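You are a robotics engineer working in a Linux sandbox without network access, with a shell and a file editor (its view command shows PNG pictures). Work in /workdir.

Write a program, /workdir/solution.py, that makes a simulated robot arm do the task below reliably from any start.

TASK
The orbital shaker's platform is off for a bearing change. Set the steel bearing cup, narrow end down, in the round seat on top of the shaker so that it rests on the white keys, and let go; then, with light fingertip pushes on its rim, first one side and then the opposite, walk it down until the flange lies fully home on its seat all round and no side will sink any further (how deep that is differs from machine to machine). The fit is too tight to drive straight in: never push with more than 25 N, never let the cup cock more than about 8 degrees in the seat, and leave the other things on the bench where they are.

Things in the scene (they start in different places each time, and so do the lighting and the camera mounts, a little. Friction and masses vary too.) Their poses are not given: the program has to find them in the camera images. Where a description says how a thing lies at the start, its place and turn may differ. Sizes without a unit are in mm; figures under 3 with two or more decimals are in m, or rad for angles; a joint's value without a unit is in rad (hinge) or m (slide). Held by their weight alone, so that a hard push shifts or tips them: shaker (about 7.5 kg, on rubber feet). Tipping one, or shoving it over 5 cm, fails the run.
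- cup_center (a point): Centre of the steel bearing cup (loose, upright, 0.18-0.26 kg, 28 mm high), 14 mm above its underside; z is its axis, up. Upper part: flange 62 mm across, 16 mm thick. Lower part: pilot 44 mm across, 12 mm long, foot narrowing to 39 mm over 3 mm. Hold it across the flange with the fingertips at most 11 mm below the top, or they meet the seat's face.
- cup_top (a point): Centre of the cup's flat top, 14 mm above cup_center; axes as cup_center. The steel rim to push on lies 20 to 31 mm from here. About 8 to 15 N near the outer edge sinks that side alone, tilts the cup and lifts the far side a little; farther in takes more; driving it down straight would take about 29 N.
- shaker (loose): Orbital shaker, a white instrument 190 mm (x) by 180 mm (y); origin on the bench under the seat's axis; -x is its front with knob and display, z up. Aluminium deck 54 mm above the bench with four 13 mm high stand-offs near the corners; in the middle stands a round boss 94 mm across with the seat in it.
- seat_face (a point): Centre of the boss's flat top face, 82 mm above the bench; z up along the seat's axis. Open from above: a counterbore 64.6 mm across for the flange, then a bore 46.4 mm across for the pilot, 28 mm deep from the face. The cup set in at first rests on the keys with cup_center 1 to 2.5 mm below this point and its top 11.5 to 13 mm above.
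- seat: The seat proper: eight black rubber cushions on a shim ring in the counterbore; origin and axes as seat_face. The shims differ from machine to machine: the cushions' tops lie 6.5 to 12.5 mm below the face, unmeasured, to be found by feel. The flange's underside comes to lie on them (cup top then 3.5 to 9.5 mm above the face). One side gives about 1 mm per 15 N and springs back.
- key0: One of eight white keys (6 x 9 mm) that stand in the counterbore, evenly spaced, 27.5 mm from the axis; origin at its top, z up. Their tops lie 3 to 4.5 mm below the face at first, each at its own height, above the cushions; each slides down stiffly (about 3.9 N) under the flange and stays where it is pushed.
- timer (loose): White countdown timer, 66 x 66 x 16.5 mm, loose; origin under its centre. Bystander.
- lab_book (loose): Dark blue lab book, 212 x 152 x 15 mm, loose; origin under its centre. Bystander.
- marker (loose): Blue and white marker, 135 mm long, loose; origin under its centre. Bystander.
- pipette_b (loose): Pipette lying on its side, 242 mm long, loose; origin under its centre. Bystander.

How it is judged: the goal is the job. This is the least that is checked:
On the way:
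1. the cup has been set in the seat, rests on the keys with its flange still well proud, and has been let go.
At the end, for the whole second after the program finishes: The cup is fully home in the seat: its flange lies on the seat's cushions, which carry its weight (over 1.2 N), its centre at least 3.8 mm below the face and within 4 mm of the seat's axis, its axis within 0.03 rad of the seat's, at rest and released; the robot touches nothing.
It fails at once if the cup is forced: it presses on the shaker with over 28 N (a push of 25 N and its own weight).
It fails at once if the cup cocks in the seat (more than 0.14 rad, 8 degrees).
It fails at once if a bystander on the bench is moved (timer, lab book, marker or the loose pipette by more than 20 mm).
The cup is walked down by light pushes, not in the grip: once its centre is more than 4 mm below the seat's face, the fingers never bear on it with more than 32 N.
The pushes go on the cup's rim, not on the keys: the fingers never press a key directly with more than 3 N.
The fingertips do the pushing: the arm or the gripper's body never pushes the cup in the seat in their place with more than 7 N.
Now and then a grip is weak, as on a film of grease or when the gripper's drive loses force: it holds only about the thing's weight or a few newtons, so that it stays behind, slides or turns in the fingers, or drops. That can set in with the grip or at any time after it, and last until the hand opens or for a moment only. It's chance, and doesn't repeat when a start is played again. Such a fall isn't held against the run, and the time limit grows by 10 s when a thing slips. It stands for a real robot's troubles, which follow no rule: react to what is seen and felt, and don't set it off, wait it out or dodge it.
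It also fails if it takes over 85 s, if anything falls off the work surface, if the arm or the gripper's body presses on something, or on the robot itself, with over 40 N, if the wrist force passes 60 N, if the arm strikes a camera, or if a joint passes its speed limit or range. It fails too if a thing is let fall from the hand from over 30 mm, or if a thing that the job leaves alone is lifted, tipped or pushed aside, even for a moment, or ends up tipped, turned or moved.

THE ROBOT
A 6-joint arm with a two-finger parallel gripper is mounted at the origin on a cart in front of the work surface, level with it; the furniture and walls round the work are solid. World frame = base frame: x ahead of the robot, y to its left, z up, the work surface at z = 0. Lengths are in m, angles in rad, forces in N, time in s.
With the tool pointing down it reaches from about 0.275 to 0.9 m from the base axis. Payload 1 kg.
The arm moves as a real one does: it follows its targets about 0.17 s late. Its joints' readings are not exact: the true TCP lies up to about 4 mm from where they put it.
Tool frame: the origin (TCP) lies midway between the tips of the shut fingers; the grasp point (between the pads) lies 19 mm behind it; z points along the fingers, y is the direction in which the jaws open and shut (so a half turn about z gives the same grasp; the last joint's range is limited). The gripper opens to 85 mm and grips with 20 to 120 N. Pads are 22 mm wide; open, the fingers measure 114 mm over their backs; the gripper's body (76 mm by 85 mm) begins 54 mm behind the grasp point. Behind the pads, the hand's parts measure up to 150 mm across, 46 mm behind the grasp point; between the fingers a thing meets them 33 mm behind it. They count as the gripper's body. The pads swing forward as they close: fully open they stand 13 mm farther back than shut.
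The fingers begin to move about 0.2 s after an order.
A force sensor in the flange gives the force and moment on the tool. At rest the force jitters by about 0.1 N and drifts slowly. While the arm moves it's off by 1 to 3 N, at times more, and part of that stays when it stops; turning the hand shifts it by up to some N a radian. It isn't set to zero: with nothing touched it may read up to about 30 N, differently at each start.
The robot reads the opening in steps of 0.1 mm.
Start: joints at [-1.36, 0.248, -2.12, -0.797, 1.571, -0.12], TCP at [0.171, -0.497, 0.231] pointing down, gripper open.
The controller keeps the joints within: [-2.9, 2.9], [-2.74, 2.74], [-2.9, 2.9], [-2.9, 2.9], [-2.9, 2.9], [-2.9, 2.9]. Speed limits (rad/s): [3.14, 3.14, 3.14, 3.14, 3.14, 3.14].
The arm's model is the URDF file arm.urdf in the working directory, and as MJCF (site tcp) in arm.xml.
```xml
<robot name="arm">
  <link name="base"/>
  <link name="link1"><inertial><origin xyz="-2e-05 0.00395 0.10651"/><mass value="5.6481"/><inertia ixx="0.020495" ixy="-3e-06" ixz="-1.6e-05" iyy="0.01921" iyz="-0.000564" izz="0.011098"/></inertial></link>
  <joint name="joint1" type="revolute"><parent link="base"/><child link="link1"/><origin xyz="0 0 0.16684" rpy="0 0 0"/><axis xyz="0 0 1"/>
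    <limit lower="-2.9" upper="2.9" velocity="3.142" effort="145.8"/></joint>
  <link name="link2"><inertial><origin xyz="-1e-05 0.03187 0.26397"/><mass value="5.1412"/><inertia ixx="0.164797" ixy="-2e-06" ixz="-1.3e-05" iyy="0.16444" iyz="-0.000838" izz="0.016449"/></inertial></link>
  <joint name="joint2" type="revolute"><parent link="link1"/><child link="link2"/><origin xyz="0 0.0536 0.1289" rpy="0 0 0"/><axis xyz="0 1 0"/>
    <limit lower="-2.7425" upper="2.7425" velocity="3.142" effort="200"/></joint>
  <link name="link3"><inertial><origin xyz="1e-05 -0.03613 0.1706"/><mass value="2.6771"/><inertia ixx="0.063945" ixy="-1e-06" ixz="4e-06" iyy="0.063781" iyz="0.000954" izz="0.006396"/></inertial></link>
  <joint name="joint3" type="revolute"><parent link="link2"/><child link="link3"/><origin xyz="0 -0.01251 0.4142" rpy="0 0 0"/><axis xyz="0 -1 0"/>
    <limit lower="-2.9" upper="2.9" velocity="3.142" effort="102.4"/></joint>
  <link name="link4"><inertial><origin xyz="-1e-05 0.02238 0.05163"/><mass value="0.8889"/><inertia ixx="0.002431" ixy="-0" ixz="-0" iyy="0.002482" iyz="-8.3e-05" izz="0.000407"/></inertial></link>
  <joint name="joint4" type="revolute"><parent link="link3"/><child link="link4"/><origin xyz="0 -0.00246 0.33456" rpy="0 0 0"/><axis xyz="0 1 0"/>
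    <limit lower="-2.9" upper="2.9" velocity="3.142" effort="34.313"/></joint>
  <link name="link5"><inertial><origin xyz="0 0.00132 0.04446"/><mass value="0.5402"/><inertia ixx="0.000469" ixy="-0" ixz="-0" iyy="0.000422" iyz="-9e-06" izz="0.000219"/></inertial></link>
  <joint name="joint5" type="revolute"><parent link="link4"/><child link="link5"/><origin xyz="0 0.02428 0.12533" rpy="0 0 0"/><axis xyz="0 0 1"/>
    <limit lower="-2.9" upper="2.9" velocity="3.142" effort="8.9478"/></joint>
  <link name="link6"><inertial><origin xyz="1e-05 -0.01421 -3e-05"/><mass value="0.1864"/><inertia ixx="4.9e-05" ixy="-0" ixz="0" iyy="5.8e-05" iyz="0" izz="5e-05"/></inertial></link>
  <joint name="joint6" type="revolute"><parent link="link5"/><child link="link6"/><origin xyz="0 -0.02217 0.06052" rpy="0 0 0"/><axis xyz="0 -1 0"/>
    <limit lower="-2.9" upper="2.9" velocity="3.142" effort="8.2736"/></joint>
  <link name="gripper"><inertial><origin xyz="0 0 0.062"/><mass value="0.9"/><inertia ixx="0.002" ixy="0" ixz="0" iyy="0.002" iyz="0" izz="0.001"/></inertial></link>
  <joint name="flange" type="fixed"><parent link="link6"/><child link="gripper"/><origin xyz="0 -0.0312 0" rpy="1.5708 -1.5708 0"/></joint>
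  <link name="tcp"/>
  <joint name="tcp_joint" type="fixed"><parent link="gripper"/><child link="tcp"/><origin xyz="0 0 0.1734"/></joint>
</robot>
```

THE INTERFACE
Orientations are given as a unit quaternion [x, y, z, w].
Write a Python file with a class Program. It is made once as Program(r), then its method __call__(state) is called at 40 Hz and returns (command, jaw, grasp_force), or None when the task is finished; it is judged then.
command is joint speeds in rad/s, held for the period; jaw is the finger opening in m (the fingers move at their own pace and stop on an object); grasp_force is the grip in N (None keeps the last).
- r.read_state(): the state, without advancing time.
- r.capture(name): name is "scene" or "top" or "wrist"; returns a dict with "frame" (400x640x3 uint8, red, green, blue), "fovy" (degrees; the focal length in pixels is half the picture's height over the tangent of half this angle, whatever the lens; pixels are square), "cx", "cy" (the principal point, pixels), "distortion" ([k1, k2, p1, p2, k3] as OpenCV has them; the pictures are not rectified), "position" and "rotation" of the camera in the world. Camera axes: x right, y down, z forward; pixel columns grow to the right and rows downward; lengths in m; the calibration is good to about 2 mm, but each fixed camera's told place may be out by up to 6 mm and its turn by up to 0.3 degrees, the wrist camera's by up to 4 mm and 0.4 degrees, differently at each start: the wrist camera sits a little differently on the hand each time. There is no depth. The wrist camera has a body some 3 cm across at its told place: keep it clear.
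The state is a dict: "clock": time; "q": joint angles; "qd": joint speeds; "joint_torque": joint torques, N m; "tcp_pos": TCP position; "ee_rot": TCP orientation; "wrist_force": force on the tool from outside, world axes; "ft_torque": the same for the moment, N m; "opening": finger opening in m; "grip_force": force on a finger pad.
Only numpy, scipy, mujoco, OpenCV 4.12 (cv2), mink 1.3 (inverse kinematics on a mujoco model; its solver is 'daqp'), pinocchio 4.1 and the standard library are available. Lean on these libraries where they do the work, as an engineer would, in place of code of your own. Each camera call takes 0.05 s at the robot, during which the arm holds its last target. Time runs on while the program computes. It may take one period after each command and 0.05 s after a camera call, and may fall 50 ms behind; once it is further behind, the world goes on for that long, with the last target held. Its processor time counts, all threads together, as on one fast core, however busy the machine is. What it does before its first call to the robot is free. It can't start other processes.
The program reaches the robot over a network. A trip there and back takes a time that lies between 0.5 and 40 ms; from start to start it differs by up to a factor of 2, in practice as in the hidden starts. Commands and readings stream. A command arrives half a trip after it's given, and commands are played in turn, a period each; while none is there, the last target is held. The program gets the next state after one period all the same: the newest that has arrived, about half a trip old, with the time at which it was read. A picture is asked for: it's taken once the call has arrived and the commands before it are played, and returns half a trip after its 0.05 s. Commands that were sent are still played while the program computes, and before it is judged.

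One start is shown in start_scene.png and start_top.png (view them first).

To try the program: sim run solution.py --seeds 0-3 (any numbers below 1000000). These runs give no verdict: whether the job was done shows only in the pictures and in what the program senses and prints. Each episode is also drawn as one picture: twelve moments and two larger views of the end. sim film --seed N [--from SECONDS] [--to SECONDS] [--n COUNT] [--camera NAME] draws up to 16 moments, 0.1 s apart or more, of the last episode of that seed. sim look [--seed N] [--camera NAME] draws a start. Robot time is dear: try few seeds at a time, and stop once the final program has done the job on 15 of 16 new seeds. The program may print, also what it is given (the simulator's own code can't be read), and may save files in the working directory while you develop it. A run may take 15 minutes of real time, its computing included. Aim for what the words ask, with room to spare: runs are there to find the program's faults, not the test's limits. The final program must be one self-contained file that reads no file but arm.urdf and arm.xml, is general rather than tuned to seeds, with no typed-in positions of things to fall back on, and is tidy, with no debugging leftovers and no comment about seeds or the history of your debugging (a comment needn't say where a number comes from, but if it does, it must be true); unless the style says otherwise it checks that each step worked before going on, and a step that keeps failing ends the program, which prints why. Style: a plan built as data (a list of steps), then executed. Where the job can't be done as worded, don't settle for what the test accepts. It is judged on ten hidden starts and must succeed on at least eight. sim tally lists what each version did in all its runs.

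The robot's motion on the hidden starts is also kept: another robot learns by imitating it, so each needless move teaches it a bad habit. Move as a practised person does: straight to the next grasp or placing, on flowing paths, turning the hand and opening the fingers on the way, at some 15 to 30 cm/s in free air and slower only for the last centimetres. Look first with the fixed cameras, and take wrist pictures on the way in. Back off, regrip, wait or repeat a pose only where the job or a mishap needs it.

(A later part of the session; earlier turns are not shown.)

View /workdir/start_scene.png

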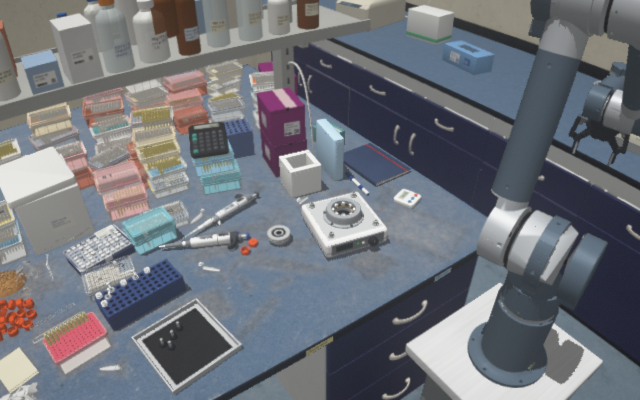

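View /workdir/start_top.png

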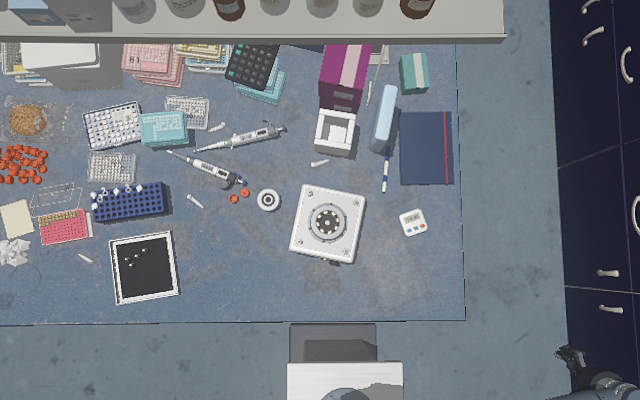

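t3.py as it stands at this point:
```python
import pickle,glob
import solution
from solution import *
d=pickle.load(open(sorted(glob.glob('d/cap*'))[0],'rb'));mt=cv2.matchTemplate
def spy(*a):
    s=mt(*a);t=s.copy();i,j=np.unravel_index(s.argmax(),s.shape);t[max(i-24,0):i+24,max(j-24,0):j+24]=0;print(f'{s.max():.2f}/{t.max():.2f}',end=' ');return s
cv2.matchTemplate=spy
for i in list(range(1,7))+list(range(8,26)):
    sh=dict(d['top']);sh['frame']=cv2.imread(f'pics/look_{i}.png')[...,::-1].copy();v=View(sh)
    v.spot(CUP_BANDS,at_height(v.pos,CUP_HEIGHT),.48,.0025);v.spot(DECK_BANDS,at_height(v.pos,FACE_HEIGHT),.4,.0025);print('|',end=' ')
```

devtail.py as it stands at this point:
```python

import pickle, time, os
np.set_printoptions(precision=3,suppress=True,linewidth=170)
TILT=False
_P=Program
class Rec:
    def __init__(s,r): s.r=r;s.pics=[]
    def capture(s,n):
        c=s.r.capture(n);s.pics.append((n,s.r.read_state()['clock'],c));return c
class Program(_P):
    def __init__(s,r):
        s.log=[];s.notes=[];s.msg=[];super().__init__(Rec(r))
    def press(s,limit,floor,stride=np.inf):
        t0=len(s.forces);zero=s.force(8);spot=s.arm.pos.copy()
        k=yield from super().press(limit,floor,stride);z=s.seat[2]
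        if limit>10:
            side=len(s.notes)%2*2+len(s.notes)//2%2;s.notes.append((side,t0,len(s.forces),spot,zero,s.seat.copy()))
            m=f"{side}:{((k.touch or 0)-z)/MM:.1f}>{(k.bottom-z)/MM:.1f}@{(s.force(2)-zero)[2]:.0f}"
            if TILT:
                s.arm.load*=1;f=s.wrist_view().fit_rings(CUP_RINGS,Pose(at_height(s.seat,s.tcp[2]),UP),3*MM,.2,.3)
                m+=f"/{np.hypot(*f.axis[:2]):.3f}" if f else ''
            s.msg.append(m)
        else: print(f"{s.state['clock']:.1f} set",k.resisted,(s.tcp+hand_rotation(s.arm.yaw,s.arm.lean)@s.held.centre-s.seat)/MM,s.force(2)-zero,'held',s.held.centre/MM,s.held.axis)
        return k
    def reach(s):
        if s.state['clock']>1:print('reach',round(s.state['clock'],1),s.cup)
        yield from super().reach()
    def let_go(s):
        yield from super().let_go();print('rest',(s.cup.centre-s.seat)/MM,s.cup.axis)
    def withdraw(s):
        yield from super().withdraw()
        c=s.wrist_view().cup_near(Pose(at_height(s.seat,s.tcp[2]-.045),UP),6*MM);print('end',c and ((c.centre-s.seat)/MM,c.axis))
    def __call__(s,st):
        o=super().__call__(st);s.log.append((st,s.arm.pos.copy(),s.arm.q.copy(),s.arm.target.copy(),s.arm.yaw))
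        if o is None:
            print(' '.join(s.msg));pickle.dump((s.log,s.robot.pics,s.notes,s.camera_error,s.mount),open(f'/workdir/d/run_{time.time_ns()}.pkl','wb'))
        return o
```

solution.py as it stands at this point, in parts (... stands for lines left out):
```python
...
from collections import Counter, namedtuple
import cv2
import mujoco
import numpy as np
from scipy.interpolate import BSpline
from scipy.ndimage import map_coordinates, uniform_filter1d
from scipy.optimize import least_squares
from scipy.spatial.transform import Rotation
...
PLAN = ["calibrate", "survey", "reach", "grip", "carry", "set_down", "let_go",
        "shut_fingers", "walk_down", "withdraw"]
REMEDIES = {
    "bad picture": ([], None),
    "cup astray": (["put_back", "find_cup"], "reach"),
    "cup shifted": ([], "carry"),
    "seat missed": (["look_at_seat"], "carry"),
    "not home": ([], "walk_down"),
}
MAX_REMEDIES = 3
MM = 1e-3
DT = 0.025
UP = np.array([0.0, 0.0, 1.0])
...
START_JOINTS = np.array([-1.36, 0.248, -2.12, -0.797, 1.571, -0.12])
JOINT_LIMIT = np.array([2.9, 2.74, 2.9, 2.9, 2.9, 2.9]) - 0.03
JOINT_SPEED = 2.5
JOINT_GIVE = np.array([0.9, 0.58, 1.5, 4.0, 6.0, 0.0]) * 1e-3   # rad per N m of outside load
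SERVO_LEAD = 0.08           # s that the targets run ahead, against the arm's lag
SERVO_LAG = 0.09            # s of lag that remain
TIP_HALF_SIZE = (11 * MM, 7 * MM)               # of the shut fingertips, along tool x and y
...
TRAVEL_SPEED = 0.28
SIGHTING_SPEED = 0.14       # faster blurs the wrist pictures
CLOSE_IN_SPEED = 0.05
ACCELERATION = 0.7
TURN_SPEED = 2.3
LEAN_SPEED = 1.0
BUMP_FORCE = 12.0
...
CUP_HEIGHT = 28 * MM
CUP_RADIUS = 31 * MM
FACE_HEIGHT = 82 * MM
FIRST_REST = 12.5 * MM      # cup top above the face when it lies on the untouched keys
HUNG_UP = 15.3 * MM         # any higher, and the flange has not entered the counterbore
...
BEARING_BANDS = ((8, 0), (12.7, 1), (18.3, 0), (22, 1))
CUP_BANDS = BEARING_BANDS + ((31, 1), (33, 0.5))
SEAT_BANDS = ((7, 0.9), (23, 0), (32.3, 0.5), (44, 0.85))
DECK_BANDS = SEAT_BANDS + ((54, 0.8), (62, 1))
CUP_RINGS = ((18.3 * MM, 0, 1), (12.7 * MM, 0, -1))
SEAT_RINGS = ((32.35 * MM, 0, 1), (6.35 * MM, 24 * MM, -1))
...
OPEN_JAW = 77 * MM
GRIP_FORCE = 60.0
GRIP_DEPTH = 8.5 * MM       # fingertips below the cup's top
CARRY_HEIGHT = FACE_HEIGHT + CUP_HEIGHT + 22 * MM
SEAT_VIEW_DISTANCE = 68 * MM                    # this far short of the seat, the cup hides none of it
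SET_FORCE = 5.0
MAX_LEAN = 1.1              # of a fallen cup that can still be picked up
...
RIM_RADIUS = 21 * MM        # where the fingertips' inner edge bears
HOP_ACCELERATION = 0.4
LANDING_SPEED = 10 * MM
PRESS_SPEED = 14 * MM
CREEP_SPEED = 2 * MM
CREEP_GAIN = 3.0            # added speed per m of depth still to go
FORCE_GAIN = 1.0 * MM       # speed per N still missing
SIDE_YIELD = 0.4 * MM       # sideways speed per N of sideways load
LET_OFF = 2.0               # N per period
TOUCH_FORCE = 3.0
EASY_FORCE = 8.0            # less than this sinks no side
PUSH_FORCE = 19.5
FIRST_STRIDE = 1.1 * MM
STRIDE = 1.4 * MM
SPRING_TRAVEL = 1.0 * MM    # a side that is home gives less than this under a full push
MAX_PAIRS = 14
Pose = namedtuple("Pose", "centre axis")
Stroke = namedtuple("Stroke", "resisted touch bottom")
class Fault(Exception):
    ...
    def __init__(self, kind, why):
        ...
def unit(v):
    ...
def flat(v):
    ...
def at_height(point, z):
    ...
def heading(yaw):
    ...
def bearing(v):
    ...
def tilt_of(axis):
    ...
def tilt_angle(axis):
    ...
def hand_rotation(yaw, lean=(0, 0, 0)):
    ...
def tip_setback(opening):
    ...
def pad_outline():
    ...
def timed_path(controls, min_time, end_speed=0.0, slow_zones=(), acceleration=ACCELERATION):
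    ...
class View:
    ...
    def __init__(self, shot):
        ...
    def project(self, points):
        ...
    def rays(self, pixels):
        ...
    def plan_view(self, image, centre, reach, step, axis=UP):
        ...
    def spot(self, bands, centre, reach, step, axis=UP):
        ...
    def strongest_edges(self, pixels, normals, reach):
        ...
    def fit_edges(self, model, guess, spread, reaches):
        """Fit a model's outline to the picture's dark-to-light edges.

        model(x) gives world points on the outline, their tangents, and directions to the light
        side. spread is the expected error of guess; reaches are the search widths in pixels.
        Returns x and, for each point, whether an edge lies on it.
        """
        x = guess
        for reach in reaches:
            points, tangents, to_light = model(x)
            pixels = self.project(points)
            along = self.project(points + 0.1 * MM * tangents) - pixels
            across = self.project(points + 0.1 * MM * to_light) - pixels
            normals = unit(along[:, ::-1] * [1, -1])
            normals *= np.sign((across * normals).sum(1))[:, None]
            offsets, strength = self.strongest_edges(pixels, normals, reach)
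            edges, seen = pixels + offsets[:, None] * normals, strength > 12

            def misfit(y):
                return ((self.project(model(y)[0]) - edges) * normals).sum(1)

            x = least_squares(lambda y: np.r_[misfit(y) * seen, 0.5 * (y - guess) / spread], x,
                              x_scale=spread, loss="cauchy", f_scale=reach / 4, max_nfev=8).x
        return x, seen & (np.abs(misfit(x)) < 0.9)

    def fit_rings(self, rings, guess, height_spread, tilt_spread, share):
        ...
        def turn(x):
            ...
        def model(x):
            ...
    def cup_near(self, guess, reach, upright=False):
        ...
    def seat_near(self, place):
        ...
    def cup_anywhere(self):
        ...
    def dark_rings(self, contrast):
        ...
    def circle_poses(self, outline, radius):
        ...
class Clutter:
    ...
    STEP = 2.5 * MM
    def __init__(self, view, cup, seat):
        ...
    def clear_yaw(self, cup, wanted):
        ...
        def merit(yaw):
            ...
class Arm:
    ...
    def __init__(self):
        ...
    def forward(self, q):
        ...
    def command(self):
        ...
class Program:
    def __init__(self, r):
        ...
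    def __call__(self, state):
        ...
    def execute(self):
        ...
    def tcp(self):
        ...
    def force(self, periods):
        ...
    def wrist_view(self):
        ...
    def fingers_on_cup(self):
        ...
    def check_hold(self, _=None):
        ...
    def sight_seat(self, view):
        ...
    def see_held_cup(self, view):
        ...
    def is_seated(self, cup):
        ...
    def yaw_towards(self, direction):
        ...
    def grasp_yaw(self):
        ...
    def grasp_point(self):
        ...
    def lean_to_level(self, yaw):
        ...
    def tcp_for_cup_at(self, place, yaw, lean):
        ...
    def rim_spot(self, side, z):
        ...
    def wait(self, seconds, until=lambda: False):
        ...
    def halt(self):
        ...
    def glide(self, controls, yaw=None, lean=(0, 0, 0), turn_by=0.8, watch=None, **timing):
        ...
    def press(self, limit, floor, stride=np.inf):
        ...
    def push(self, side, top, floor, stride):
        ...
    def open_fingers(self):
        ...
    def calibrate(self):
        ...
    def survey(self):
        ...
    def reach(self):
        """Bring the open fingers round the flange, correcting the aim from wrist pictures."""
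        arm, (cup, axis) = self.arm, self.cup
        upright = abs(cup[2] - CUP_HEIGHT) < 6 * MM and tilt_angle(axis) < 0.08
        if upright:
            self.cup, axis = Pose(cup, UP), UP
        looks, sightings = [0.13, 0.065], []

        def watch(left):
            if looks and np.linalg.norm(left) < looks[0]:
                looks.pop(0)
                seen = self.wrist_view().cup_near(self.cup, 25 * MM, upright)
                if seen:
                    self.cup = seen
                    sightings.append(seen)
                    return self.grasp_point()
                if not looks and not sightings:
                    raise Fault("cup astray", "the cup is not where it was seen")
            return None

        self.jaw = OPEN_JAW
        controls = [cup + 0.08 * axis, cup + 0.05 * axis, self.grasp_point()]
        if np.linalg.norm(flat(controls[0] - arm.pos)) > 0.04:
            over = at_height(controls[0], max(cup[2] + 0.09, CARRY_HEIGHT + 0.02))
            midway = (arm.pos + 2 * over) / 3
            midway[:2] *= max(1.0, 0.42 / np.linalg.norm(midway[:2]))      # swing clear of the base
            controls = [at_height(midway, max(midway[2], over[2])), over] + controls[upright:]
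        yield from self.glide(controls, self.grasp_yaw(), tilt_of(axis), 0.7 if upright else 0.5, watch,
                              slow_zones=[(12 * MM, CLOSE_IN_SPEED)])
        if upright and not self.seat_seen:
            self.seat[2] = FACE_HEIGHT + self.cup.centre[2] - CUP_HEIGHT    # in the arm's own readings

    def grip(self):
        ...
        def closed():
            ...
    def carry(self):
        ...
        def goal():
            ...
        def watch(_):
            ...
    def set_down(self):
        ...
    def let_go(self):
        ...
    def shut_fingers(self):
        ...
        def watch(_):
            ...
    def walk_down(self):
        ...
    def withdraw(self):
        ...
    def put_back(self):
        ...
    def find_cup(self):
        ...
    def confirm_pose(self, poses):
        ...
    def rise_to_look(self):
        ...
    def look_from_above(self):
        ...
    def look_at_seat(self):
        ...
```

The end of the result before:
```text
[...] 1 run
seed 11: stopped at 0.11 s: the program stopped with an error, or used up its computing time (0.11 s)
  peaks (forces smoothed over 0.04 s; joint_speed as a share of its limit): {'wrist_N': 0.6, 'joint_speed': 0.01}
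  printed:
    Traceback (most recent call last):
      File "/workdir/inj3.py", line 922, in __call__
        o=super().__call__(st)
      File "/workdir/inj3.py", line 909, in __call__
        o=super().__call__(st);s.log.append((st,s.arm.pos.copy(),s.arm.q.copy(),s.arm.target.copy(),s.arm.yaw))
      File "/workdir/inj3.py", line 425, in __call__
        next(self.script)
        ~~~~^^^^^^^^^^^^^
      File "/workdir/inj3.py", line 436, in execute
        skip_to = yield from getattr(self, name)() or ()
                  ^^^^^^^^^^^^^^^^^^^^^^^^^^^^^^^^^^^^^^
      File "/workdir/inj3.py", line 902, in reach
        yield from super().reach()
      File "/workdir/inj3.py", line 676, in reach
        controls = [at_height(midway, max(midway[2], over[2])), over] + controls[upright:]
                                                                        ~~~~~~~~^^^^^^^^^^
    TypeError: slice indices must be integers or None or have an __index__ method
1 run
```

```bash
cd /workdir; sed -i 's/+ controls\[upright:\]/+ controls[1 if upright else 0:]/' solution.py; cat > t3.py <<'E'
import pickle,glob
from solution import *
np.set_printoptions(precision=3,suppress=True)
log,pics,notes,ce,mount=pickle.load(open(sorted(glob.glob('d/run*'))[-1],'rb'))
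for p in pics[2:5]:
    v=View(p[2]);v.pos+=v.rot@ce
    for o in v.dark_rings(.35):
        for g in v.circle_poses(o,.0179):print(len(o),g,v.fit_rings(CUP_RINGS,g,.02,.3,.7),v.fit_rings(CUP_RINGS,g,.02,.3,.0))
    print()
cv2.imwrite('m.png',cv2.resize(pics[3][2]['frame'][100:300,200:440,::-1],None,fx=3,fy=3))
E
python t3.py
```

View /workdir/m.png

```text
134 Pose(centre=array([ 0.376, -0.195,  0.018]), axis=array([-0.126, -0.256,  0.958])) None Pose(centre=array([ 0.375, -0.195,  0.024]), axis=array([-0.18 , -0.309,  0.934]))
134 Pose(centre=array([ 0.376, -0.195,  0.018]), axis=array([-0.006,  0.482,  0.876])) None Pose(centre=array([ 0.376, -0.194,  0.023]), axis=array([0.049, 0.544, 0.837]))

137 Pose(centre=array([ 0.375, -0.196,  0.022]), axis=array([-0.073, -0.118,  0.99 ])) None Pose(centre=array([ 0.375, -0.195,  0.025]), axis=array([-0.096, -0.125,  0.987]))
137 Pose(centre=array([ 0.375, -0.196,  0.022]), axis=array([0.066, 0.713, 0.698])) None Pose(centre=array([ 0.376, -0.194,  0.025]), axis=array([0.08 , 0.712, 0.697]))

88 Pose(centre=array([ 0.411, -0.059, -0.025]), axis=array([-0.035, -0.173,  0.984])) None Pose(centre=array([ 0.411, -0.055, -0.018]), axis=array([-0.046, -0.134,  0.99 ]))
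88 Pose(centre=array([ 0.411, -0.059, -0.025]), axis=array([0.048, 0.968, 0.247])) None Pose(centre=array([ 0.412, -0.054, -0.018]), axis=array([0.066, 0.956, 0.287]))
217 Pose(centre=array([0.413, 0.049, 0.142]), axis=array([-0.011, -0.006,  1.   ])) Pose(centre=array([0.413, 0.048, 0.142]), axis=array([-0.013,  0.005,  1.   ])) Pose(centre=array([0.413, 0.048, 0.142]), axis=array([-0.013,  0.005,  1.   ]))
217 Pose(centre=array([0.413, 0.049, 0.142]), axis=array([0.027, 0.914, 0.404])) None Pose(centre=array([0.413, 0.049, 0.141]), axis=array([0.03 , 0.883, 0.469]))
97 Pose(centre=array([ 0.311,  0.144, -0.013]), axis=array([ 0.947, -0.321,  0.003])) None Pose(centre=array([ 0.299,  0.142, -0.049]), axis=array([ 0.938, -0.281,  0.203]))
97 Pose(centre=array([ 0.311,  0.144, -0.013]), axis=array([-0.714,  0.291,  0.637])) None Pose(centre=array([ 0.298,  0.147, -0.052]), axis=array([-0.535,  0.382,  0.754]))
163 Pose(centre=array([ 0.458,  0.155, -0.078]), axis=array([ 0.422, -0.245,  0.873])) None Pose(centre=array([ 0.452,  0.151, -0.027]), axis=array([ 0.588, -0.141,  0.796]))
163 Pose(centre=array([ 0.458,  0.155, -0.078]), axis=array([-0.626,  0.123,  0.77 ])) None Pose(centre=array([ 0.452,  0.151, -0.027]), axis=array([-0.769,  0.041,  0.638]))
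```

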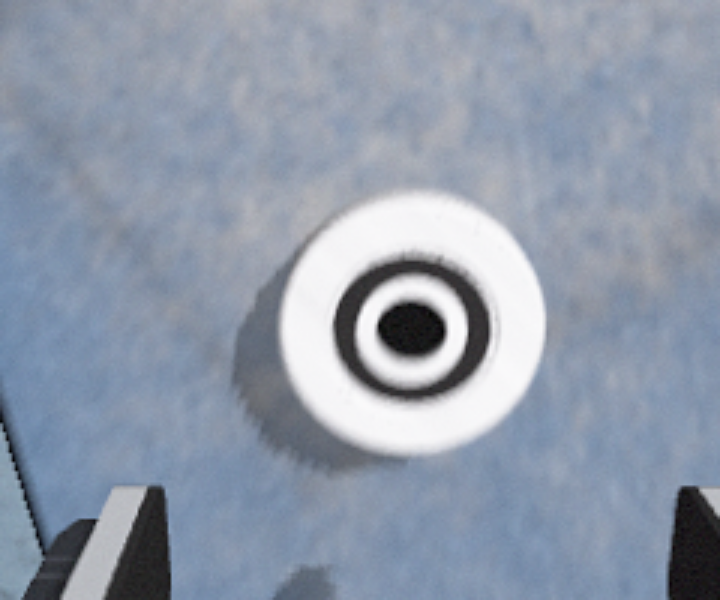

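```bash
cd /workdir; python - <<'E'
s=open('/workdir/solution.py').read()
s=s.replace("looks, sightings = [0.13, 0.065], []","looks, sightings = [0.11, 0.035], []").replace("slow_zones=[(12 * MM, CLOSE_IN_SPEED)])","slow_zones=[(0.06, SIGHTING_SPEED), (12 * MM, CLOSE_IN_SPEED)])").replace("np.abs(misfit(x)) < 0.9","np.abs(misfit(x)) < 1.2")
open('/workdir/solution.py','w').write(s)
s=open('/workdir/devtail.py').read()
s=s.replace("class Rec:","""_cn=View.cup_near;_sn=View.seat_near
def cn(v,*a):
    p=_cn(v,*a);print('  cup',p and (p.centre/MM).round(1),p and p.axis[:2]);return p
def sn(v,pl):
    p=_sn(v,pl);print('  seat',p if p is None else (p/MM).round(1),'from',((pl-v.tcp)/MM).round());return p
VERB=False
if VERB:View.cup_near=cn;View.seat_near=sn
class Rec:""")
open('/workdir/devtail.py','w').write(s)
E
mk(){ cat solution.py devtail.py inject.py | sed "s/COND/$1/; s/DUR/$2/; s/^VERB=False/VERB=True/" > $3; }
mk "d<.22 and s.tcp[2]>.09" 0.15 inj2.py; mk "d<.115" 0.15 inj3.py
sim run inj2.py --seeds 10; sim run inj3.py --seeds 11
```

```text
seed 10: ran (17.87 s, 0.05 s of it while the program computed)
  peaks (forces smoothed over 0.04 s; joint_speed as a share of its limit): {'wrist_N': 10.19, 'joint_speed': 0.37}
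  printed:
      cup [458.6 330.6  29.7] [-0. -0.]
      cup [458.6 331.1  29.2] [-0.  0.]
    inject 6.1833 [0.48  0.171 0.128] 0.21641122826753778
      cup [488.6 108.5 141.6] [-0.001 -0.   ]
    At 'carry': the cup has slipped out of the fingers; trying again.
    reach 8.9 Pose(centre=array([0.5  , 0.081, 0.036]), axis=array([0.257, 0.597, 0.76 ]))
      cup [499.5  81.1  35. ] [0.255 0.596]
      cup [499.1  81.3  35.4] [0.258 0.607]
      cup [506.4  23.  138.8] [-0.     0.016]
      seat [510.4 -49.1  83.2] from [  3. -66. -43.]
      cup [509.7 -35.4 140.6] [-0.005  0.011]
    15.2 set True [ 0.222 -0.363 12.194] [-4.497  1.018  8.416] held [ -0.055  -0.076 -12.745] [-0.011  0.003 -1.   ]
      cup [510.6 -49.4  95.5] [-0.002  0.001]
    rest [ 0.247 -0.372 12.314] [-0.002  0.001  1.   ]
    The cup is home.
seed 10 drawn, picture: /workdir/pics/film_17_10.png
1 run
seed 11: ran (18.61 s, 0.06 s of it while the program computed)
  peaks (forces smoothed over 0.04 s; joint_speed as a share of its limit): {'wrist_N': 8.67, 'joint_speed': 0.53}
  printed:
      cup [ 376.3 -192.8   25.6] [0. 0.]
      cup [ 374.9 -195.2   27.1] [-0. -0.]
    inject 4.6917 [0.411 0.031 0.127] 0.11389819994818658
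      cup [418.6  79.7 141.3] [-0.012  0.004]
      seat [441.2 145.1  81.1] from [ 11.  64. -45.]
    At 'carry': the cup has slipped out of the fingers; trying again.
    reach 8.5 Pose(centre=array([0.413, 0.073, 0.091]), axis=array([-0.271, -0.759,  0.591]))
      cup [412.7  72.7  88.4] [-0.273 -0.763]
      cup [413.   73.5  88. ] [-0.27  -0.761]
      cup [435.8 131.2 138.4] [-0.006 -0.001]
    15.9 set True [ 0.468  0.085 14.271] [-2.03  -0.13   5.285] held [  0.552  -0.031 -13.967] [-0.003 -0.005 -1.   ]
      cup [441.3 145.   95.3] [-0.02   0.007]
    rest [ 0.079 -0.054 14.2  ] [-0.02   0.007  1.   ]
    The cup is home.
seed 11 drawn, picture: /workdir/pics/film_18_11.png
1 run
```

View /workdir/pics/film_18_11.png

```bash
cd /workdir; sed -n '/^class Program/,$p' solution.py; awk 'length>120' solution.py
```

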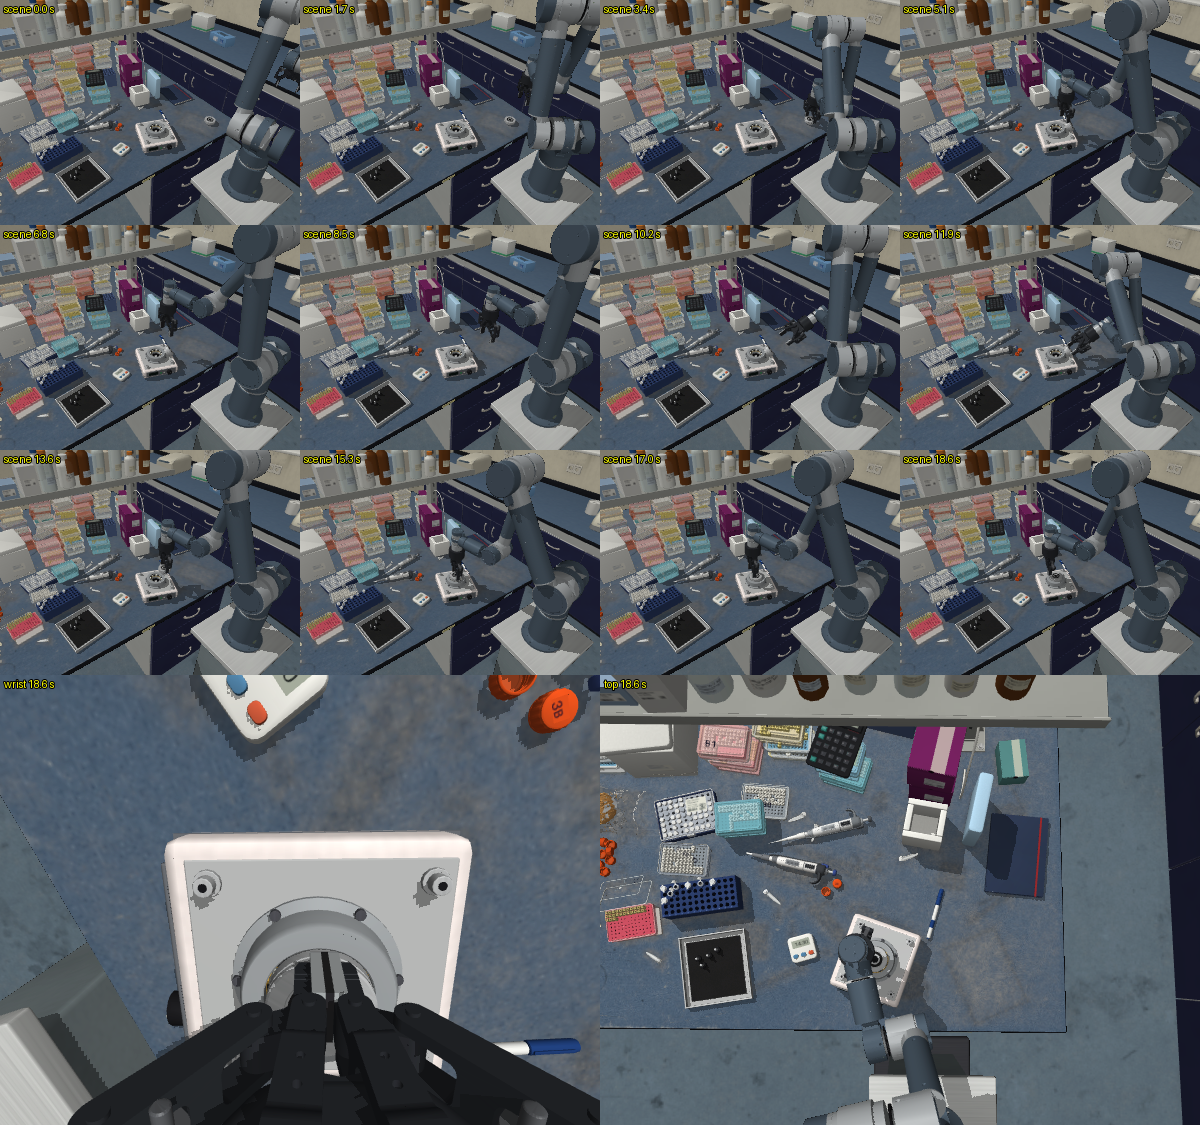

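```text
class Program:
    def __init__(self, r):
        self.arm = Arm()
        self.robot = r
        self.state = None
        self.forces = []
        self.jaw = 85 * MM
        self.mount = None           # the hand's pose in the wrist camera's told frame
        self.camera_error = None    # the wrist camera's true place in that frame
        self.clutter = None
        self.cup = None             # Pose in the world, where it last lay
        self.held = None            # Pose in the tool frame, while it is in the fingers
        self.seat = None
        self.seat_seen = False      # by the wrist camera
        self.script = self.execute()

    def __call__(self, state):
        self.state = state
        self.forces.append(np.array(state["wrist_force"]))
        try:
            next(self.script)
        except StopIteration:
            return None
        return self.arm.command(), self.jaw, GRIP_FORCE

    def execute(self):
        """Run the plan. A step yields once a period and may return the step to go on with."""
        todo, faults = list(PLAN), Counter()
        while todo:
            name = todo.pop(0)
            try:
                skip_to = yield from getattr(self, name)() or ()
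                if skip_to:
                    todo = PLAN[PLAN.index(skip_to):]
            except Fault as fault:
                yield from self.halt()
                faults[fault.kind] += 1
                if fault.kind not in REMEDIES or faults[fault.kind] > MAX_REMEDIES:
                    print(f"Giving up at '{name}': {fault}.")
                    return
                print(f"At '{name}': {fault}; trying again.")
                extra, resume_at = REMEDIES[fault.kind]
                todo = extra + (PLAN[PLAN.index(resume_at):] if resume_at else [name] + todo)
        print("The cup is home.")

    # Senses

    @property
    def tcp(self):
        return np.array(self.state["tcp_pos"])

    def force(self, periods):
        return np.mean(self.forces[-periods:], axis=0)

    def wrist_view(self):
        """A wrist picture with the camera's true place, and the hand's pose at its moment."""
        view = View(self.robot.capture("wrist"))
        view.tcp, view.hand = view.pos + view.rot @ self.mount[0], view.rot @ self.mount[1]
        view.pos = view.pos + view.rot @ self.camera_error
        return view

    def fingers_on_cup(self):
        return abs(self.state["opening"] - 2 * CUP_RADIUS) < 7 * MM

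    def check_hold(self, _=None):
        if not self.fingers_on_cup():
            raise Fault("cup astray", "the cup has slipped out of the fingers")

    def sight_seat(self, view):
        seat = view.seat_near(self.seat)
        if seat is None:
            raise Fault("seat missed", "the wrist camera does not see the seat")
        self.seat, self.seat_seen = seat, True

    def see_held_cup(self, view):
        """Update the cup's pose in the hand; returns how far its top or foot has moved there."""
        expected = Pose(view.tcp + view.hand @ self.held.centre, view.hand @ self.held.axis)
        cup = view.cup_near(expected, 14 * MM)
        if cup is None:
            raise Fault("cup astray", "the cup is not seen between the fingers")
        was, self.held = self.held, Pose((cup.centre - view.tcp) @ view.hand, cup.axis @ view.hand)
        turned = np.linalg.norm(self.held.axis - was.axis)
        if tilt_angle(-self.held.axis) > 0.35 or self.held.centre[2] > 3 * MM:
            raise Fault("cup astray", "the cup has slipped too far in the fingers")
        return np.linalg.norm(self.held.centre - was.centre) + turned * CUP_HEIGHT

    def is_seated(self, cup):
        offset = cup.centre - self.seat
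        return (self.seat_seen and np.linalg.norm(offset[:2]) < 2.6 * MM and offset[2] < HUNG_UP + 1 * MM
                and tilt_angle(cup.axis) < 0.05)

    # Geometry

    def yaw_towards(self, direction):
        """The yaw that puts the camera on that side of the hand, within the last joint's range."""
        radial = bearing(self.cup.centre)
        turn = (bearing(direction) - radial + np.pi) % (2 * np.pi) - np.pi
        return radial + np.clip(turn, -2.4, 2.4)

    def grasp_yaw(self):
        """Jaws across the level diameter of a tilted cup, else clear of the things beside it."""
        cup, axis = self.cup
        if tilt_angle(axis) > 0.12:
            return self.yaw_towards(-axis)
        if np.linalg.norm(flat(cup - self.seat)) < CUP_RADIUS:
            return self.arm.yaw
        yaw = self.yaw_towards(self.seat - cup)
        if cup[2] < CUP_HEIGHT + 10 * MM:
            yaw = self.clutter.clear_yaw(cup, yaw)
        wrist = yaw - bearing(cup)
        return yaw - np.pi * np.sign(wrist) if abs(wrist) > 2.6 else yaw

    def grasp_point(self):
        return self.cup.centre - (GRIP_DEPTH + tip_setback(2 * CUP_RADIUS)) * self.cup.axis

    def lean_to_level(self, yaw):
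        """The lean of the hand that makes a cup that has turned in the fingers hang level."""
        axis = hand_rotation(yaw) @ self.held.axis
        return -tilt_of(axis) if tilt_angle(axis) > 0.03 else np.zeros(3)

    def tcp_for_cup_at(self, place, yaw, lean):
        return place - hand_rotation(yaw, lean) @ self.held.centre

    def rim_spot(self, side, z):
        """Where the TCP stands for a push on one of the four sides."""
        out = heading(self.arm.yaw + side * np.pi / 2)
        return at_height(self.seat, z) + out * (RIM_RADIUS + TIP_HALF_SIZE[side % 2])

    # Motions

    def wait(self, seconds, until=lambda: False):
        for _ in range(round(seconds / DT)):
            if until():
                return True
            yield
        return False

    def halt(self):
        arm, pace = self.arm, self.arm.pace
        for share in np.linspace(1, 0, int(np.linalg.norm(pace[:3]) / DT**2 / 1.5) + 3)[1:]:
            arm.pos, arm.yaw, arm.load = arm.pos + share * pace[:3], arm.yaw + share * pace[3], share * arm.load
            yield

    def glide(self, controls, yaw=None, lean=(0, 0, 0), turn_by=0.8, watch=None, **timing):
        """Follow a smooth path, turning the hand to yaw and lean within the share turn_by of its time.

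        watch(way left) is called each period and may return a better place for the path's end.
        """
        arm = self.arm
        start_yaw, turn = arm.yaw, 0.0 if yaw is None else yaw - arm.yaw
        start_lean, tip = arm.lean, lean - arm.lean
        turn_time = 1.5 * max(abs(turn) / TURN_SPEED, np.linalg.norm(tip) / LEAN_SPEED)
        path = timed_path([arm.pos, *controls], turn_time / turn_by, **timing)
        wanted, eased, shift = np.zeros((3, 3))
        for i, point in enumerate(path):
            if i > 16 and self.force(2)[2] - self.forces[-8][2] > BUMP_FORCE:
                arm.pos, arm.pace = self.tcp, np.zeros(4)
                raise Fault("cup astray", "the hand has bumped into something")
            better = watch(path[-1] - point) if watch else None
            if better is not None:
                wanted = better - path[-1]
            eased = eased + 0.3 * (wanted - eased)
            shift = shift + 0.3 * (eased - shift)
            u = min(1.0, (i + 1) / (turn_by * len(path)))
            turned = u * u * (3 - 2 * u)
            arm.pos, arm.yaw, arm.lean = point + shift, start_yaw + turned * turn, start_lean + turned * tip
            arm.load = max(0.0, arm.load - LET_OFF)
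            yield

    def press(self, limit, floor, stride=np.inf):
        """Move down until the load reaches limit, or the TCP floor or stride below first touch.

        The arm is a lagging spring: once the load may start the keys sliding it only creeps on,
        and it lets off ahead of the floor, or it would drive the cup past it.
        """
        arm = self.arm
        zero, touch, z, aim = self.force(8), None, self.tcp[2], arm.pos[2]
        for _ in range(round(6 / DT)):
            load = self.force(2) - zero
            sinking, z = (z - self.tcp[2]) / DT, self.tcp[2]
            ahead = z - SERVO_LAG * np.clip(sinking, 0, PRESS_SPEED)
            if touch is None and load[2] > TOUCH_FORCE:
                touch, floor = z, max(floor, z - stride)
            spare = limit - np.linalg.norm(load)
            resisted = touch is not None and spare < 0
            if resisted or (ahead if load[2] > EASY_FORCE else z) < floor:
                break
            if touch is None:
                aim -= LANDING_SPEED * DT
            else:
                creep = CREEP_SPEED + CREEP_GAIN * max(0.0, ahead - floor)
                hurry = 2 * FORCE_GAIN * max(0.0, EASY_FORCE - load[2])
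                speed = min(PRESS_SPEED, FORCE_GAIN * (spare + 2.5), creep + hurry)
                aim -= (speed - max(0.0, sinking - creep)) * DT
                arm.load += 0.4 * (max(0.0, ahead - aim) / arm.give - arm.load)
                arm.pos = arm.pos + SIDE_YIELD * DT * flat(load)
            arm.pos = at_height(arm.pos, aim + arm.give * arm.load)
            yield
        else:
            raise Fault(None, "a push comes to no end")
        if not resisted:
            arm.load -= 3 * LET_OFF
        for _ in range(5):
            arm.load = max(0.0, arm.load - LET_OFF)
            yield
            z = min(z, self.tcp[2])
        return Stroke(resisted, touch, z)

    def push(self, side, top, floor, stride):
        """Hop to one side of the rim, which is about at height top, and press it."""
        spot = self.rim_spot(side, top)
        clear = max(top + 8 * MM, self.arm.pos[2])
        yield from self.glide([at_height(self.arm.pos, clear), at_height(spot, clear + 2 * MM),
                               spot + 7 * MM * UP, spot + 2 * MM * UP],
                              end_speed=LANDING_SPEED, acceleration=HOP_ACCELERATION)
        return (yield from self.press(PUSH_FORCE, floor, stride))

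    def open_fingers(self):
        self.jaw, self.held, self.arm.load = OPEN_JAW, None, 0.0
        if not (yield from self.wait(2.0, lambda: self.state["opening"] > OPEN_JAW - 7 * MM)):
            raise Fault(None, "the fingers do not open")

    # Steps of the plan

    def calibrate(self):
        """Find the wrist camera's true place on the hand from the open pads' outline."""
        view = View(self.robot.capture("wrist"))
        tcp, hand = self.tcp, Rotation.from_quat(self.state["ee_rot"]).as_matrix()
        points, tangents, to_light = pad_outline() @ hand.T
        error, found = view.fit_edges(lambda x: (tcp + points - x, tangents, to_light),
                                      np.zeros(3), np.full(3, 4 * MM), (12, 5, 2.5))
        if found.mean() < 0.5:
            raise Fault("bad picture", "the wrist camera does not see the fingertips")
        self.mount = view.rot.T @ (tcp - view.pos), view.rot.T @ hand
        self.camera_error = view.rot.T @ error

    def survey(self):
        view = View(self.robot.capture("top"))
        cup, cup_score = view.spot(CUP_BANDS, at_height(view.pos, CUP_HEIGHT), 0.48, 2.5 * MM)
        self.seat, seat_score = view.spot(DECK_BANDS, at_height(view.pos, FACE_HEIGHT), 0.4, 2.5 * MM)
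        if min(cup_score, seat_score) < 0.6:
            raise Fault("bad picture", "the top camera does not see both cup and seat")
        self.cup = Pose(cup, UP)
        self.clutter = Clutter(view, cup, self.seat)

    def reach(self):
        """Bring the open fingers round the flange, correcting the aim from wrist pictures."""
        arm, (cup, axis) = self.arm, self.cup
        upright = abs(cup[2] - CUP_HEIGHT) < 6 * MM and tilt_angle(axis) < 0.08
        if upright:
            self.cup, axis = Pose(cup, UP), UP
        looks, sightings = [0.11, 0.035], []

        def watch(left):
            if looks and np.linalg.norm(left) < looks[0]:
                looks.pop(0)
                seen = self.wrist_view().cup_near(self.cup, 25 * MM, upright)
                if seen:
                    self.cup = seen
                    sightings.append(seen)
                    return self.grasp_point()
                if not looks and not sightings:
                    raise Fault("cup astray", "the cup is not where it was seen")
            return None

        self.jaw = OPEN_JAW
        controls = [cup + 0.08 * axis, cup + 0.05 * axis, self.grasp_point()]
        if np.linalg.norm(flat(controls[0] - arm.pos)) > 0.04:
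            over = at_height(controls[0], max(cup[2] + 0.09, CARRY_HEIGHT + 0.02))
            midway = (arm.pos + 2 * over) / 3
            midway[:2] *= max(1.0, 0.42 / np.linalg.norm(midway[:2]))      # swing clear of the base
            controls = [at_height(midway, max(midway[2], over[2])), over] + controls[1 if upright else 0:]
        yield from self.glide(controls, self.grasp_yaw(), tilt_of(axis), 0.7 if upright else 0.5, watch,
                              slow_zones=[(0.06, SIGHTING_SPEED), (12 * MM, CLOSE_IN_SPEED)])
        if upright and not self.seat_seen:
            self.seat[2] = FACE_HEIGHT + self.cup.centre[2] - CUP_HEIGHT    # in the arm's own readings

    def grip(self):
        self.jaw, openings = 0.0, []

        def closed():
            openings.append(self.state["opening"])
            stopped = len(openings) > 16 and openings[-5] - openings[-1] < 0.3 * MM
            return stopped or self.state["grip_force"] > 0.6 * GRIP_FORCE

        yield from self.wait(2.0, closed)
        if not self.fingers_on_cup():
            raise Fault("cup astray", "the fingers have not closed on the flange")
        hand = hand_rotation(self.arm.yaw, self.arm.lean)
        self.held = Pose((self.cup.centre - self.arm.pos) @ hand, -UP)

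    def carry(self):
        """Lift the cup over to the seat, sighting the seat and checking the hold on the way."""
        arm = self.arm
        far = np.linalg.norm(flat(self.seat - arm.pos)) > 0.1
        yaw = self.yaw_towards(self.seat - arm.pos) if far else arm.yaw
        lean = self.lean_to_level(yaw)
        hover = FIRST_REST + 7 * MM
        looks = [16 * MM] if self.seat_seen else [SEAT_VIEW_DISTANCE, 16 * MM]
        last_look = -np.inf

        def goal():
            return self.tcp_for_cup_at(self.seat + hover * UP, yaw, lean)

        def watch(_):
            nonlocal last_look
            self.check_hold()
            due = looks and np.linalg.norm(flat(goal() - self.tcp)) < looks[0]
            slack = self.state["grip_force"] < 0.3 * GRIP_FORCE and self.state["clock"] > last_look + 0.4
            if not (due or slack):
                return None
            view, last_look = self.wrist_view(), self.state["clock"]
            moved = self.see_held_cup(view)
            if due:
                looks.pop(0)
                if not self.seat_seen:
                    self.sight_seat(view)
            if tilt_angle(hand_rotation(yaw, lean) @ self.held.axis) > 0.04 or (not looks and moved > 4 * MM):
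                raise Fault("cup shifted", "the cup has shifted in the fingers")
            return goal()

        end = goal()
        z = max(end[2] + CARRY_HEIGHT - FACE_HEIGHT - hover, arm.pos[2])
        controls = [at_height(end, z + 0.01), at_height(end, z), end]
        if z > arm.pos[2] + 0.015:
            out = arm.pos - 0.04 * hand_rotation(arm.yaw, arm.lean)[:, 2]
            controls = [at_height(out, max(z - 0.02, arm.pos[2])), at_height(out, z + 0.01)] + controls
        yield from self.glide(controls, yaw, lean, 0.45, watch, end_speed=LANDING_SPEED,
                              slow_zones=[(0.09, SIGHTING_SPEED), (10 * MM, CLOSE_IN_SPEED)])

    def set_down(self):
        floor = self.tcp_for_cup_at(self.seat + (FIRST_REST - 4 * MM) * UP, self.arm.yaw, self.arm.lean)[2]
        yield from self.press(SET_FORCE, floor)
        self.arm.pos, self.arm.load = at_height(self.arm.pos, self.tcp[2]), 0.0
        if self.tcp[2] - floor > HUNG_UP - FIRST_REST + 4 * MM:
            view = self.wrist_view()
            self.see_held_cup(view)
            if (view.tcp + view.hand @ self.held.centre - self.seat)[2] > HUNG_UP:
                raise Fault("seat missed", "the cup does not enter the seat")

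    def let_go(self):
        yield from self.open_fingers()
        cup = self.wrist_view().cup_near(Pose(self.seat + FIRST_REST * UP, UP), 10 * MM)
        if cup is None or not self.is_seated(cup):
            raise Fault("cup astray", "the cup does not rest in the seat")
        self.cup = cup

    def shut_fingers(self):
        """Rise towards the first side, shutting the fingers as soon as they are above the cup."""
        top = self.cup.centre[2]

        def watch(_):
            if self.tcp[2] > top - 4 * MM:
                self.jaw = 0.0

        clear = max(top + 16 * MM, self.arm.pos[2])
        yield from self.glide([at_height(self.arm.pos, clear), self.rim_spot(0, top + 20 * MM),
                               self.rim_spot(0, top + 12 * MM)], watch=watch, acceleration=0.25)
        self.jaw = 0.0
        if not (yield from self.wait(2.0, lambda: self.state["opening"] < 25 * MM)):
            raise Fault(None, "the fingers do not shut")

    def walk_down(self):
        """Push opposite sides, a stride deeper with each pair, until four in a row only spring."""
        top = self.cup.centre[2]
        floor, stride = top - 4 * MM, FIRST_STRIDE
        bottoms, firm = np.full(4, np.inf), 0
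        for pair in range(MAX_PAIRS):
            sides = [pair % 2, pair % 2 + 2]
            for side in sides:
                stroke = yield from self.push(side, top, floor, stride)
                if stride < np.inf:
                    if stroke.touch is None:
                        raise Fault("cup astray", "the fingertips do not meet the cup")
                    floor, stride = stroke.touch - stride, np.inf
                springs = stroke.resisted and (stroke.touch - stroke.bottom < SPRING_TRAVEL
                                               or bottoms[side] - stroke.bottom < 0.2 * MM)
                firm = firm + 1 if springs else 0
                bottoms[side] = stroke.bottom
                if firm == 4:
                    return
            level = bottoms[sides].max()
            top, floor = level + 1 * MM, level - STRIDE
        raise Fault(None, "the cup does not come to rest on the cushions")

    def withdraw(self):
        """Rise to where the camera has a free view of the cup, and check that it lies level."""
        arm, top = self.arm, at_height(self.seat, self.tcp[2])
        yield from self.glide([arm.pos + 0.03 * UP, top + 0.045 * UP - 0.015 * heading(arm.yaw)])
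        yield from self.wait(0.15)
        cup = self.wrist_view().cup_near(Pose(top, UP), 6 * MM)
        if cup and tilt_angle(cup.axis) > 0.03:
            self.cup = cup
            raise Fault("not home", "the cup does not lie level")

    # Steps of the remedies

    def put_back(self):
        """Empty the hand. A cup that is still held is set down where it was picked up."""
        arm = self.arm
        if self.held and self.fingers_on_cup():
            down = self.grasp_point()
            z = max(arm.pos[2], CARRY_HEIGHT) if np.linalg.norm(flat(down - arm.pos)) > 0.02 else arm.pos[2]
            if np.linalg.norm(down - arm.pos) > 25 * MM:
                yield from self.glide([at_height(arm.pos, z), at_height(down, z), at_height(down, z),
                                       down + 20 * MM * UP], watch=self.check_hold, end_speed=LANDING_SPEED)
            yield from self.press(SET_FORCE, down[2] - 2 * MM)
            arm.pos = at_height(arm.pos, self.tcp[2])
        yield from self.open_fingers()

    def find_cup(self):
        """Look for the cup from here, then from higher up, then with the top camera's help."""
        for look_further in (None, self.rise_to_look, self.look_from_above):
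            if look_further:
                yield from look_further()
            yield from self.wait(0.2)
            poses = self.wrist_view().cup_anywhere()
            if poses:
                cup = yield from self.confirm_pose(poses)
                if cup and tilt_angle(cup.axis) > MAX_LEAN:
                    raise Fault(None, "the cup lies on its side")
                if cup:
                    self.cup = cup
                    return "shut_fingers" if self.is_seated(cup) else None
        raise Fault(None, "the cup is not found lying top up")

    def confirm_pose(self, poses):
        """The pose that a second picture agrees with; for a tilted cup, one from another place."""
        arm, flattest = self.arm, min(poses, key=lambda pose: tilt_angle(pose.axis))
        if tilt_angle(flattest.axis) > 0.1:
            sideways = np.cross(UP, heading(arm.yaw))
            sideways *= 0.06 if (arm.pos - flattest.centre) @ sideways < 0 else -0.06
            stand = at_height(flattest.centre - 0.05 * heading(arm.yaw) + sideways, 0.18)
            yield from self.glide([at_height(arm.pos, 0.17), stand])
        else:
            poses = [flattest]
        yield from self.wait(0.15)
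        pairs = [(np.linalg.norm(again.axis - pose.axis), again)
                 for again in self.wrist_view().cup_anywhere() for pose in poses
                 if np.linalg.norm(again.centre - pose.centre) < 12 * MM]
        mismatch, cup = min(pairs, key=lambda pair: pair[0], default=(np.inf, None))
        return cup if mismatch < 0.2 else None

    def rise_to_look(self):
        arm = self.arm
        yield from self.glide([at_height(arm.pos, 0.17), at_height(arm.pos - 0.07 * heading(arm.yaw), 0.22)])

    def look_from_above(self):
        """Swing the arm out of the top camera's way, then go over to what it shows."""
        arm = self.arm
        aside = at_height(0.42 * heading(bearing(self.seat) - 1.2), 0.23)
        yield from self.glide([aside], bearing(aside))
        yield from self.wait(0.2)
        view = View(self.robot.capture("top"))
        place, score = view.spot(CUP_BANDS, at_height(view.pos, CUP_HEIGHT), 0.48, 2.5 * MM)
        if score < 0.6 or not 0.28 < np.linalg.norm(place[:2]) < 0.8:
            raise Fault(None, "the cup is not found lying top up within reach")
        yield from self.glide([(arm.pos + at_height(1.3 * place, 0.23)) / 2, at_height(place, 0.18)], bearing(place))

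    def look_at_seat(self):
        """Hold the cup short of the seat and sight the seat afresh."""
        arm = self.arm
        lean = self.lean_to_level(arm.yaw)
        short = at_height(self.seat - SEAT_VIEW_DISTANCE * heading(arm.yaw), CARRY_HEIGHT)
        stand = self.tcp_for_cup_at(short, arm.yaw, lean)
        lifted = at_height(arm.pos, stand[2])
        yield from self.glide([lifted, lifted, stand], lean=lean, watch=self.check_hold)
        yield from self.wait(0.2)
        view = self.wrist_view()
        self.see_held_cup(view)
        self.sight_seat(view)
```

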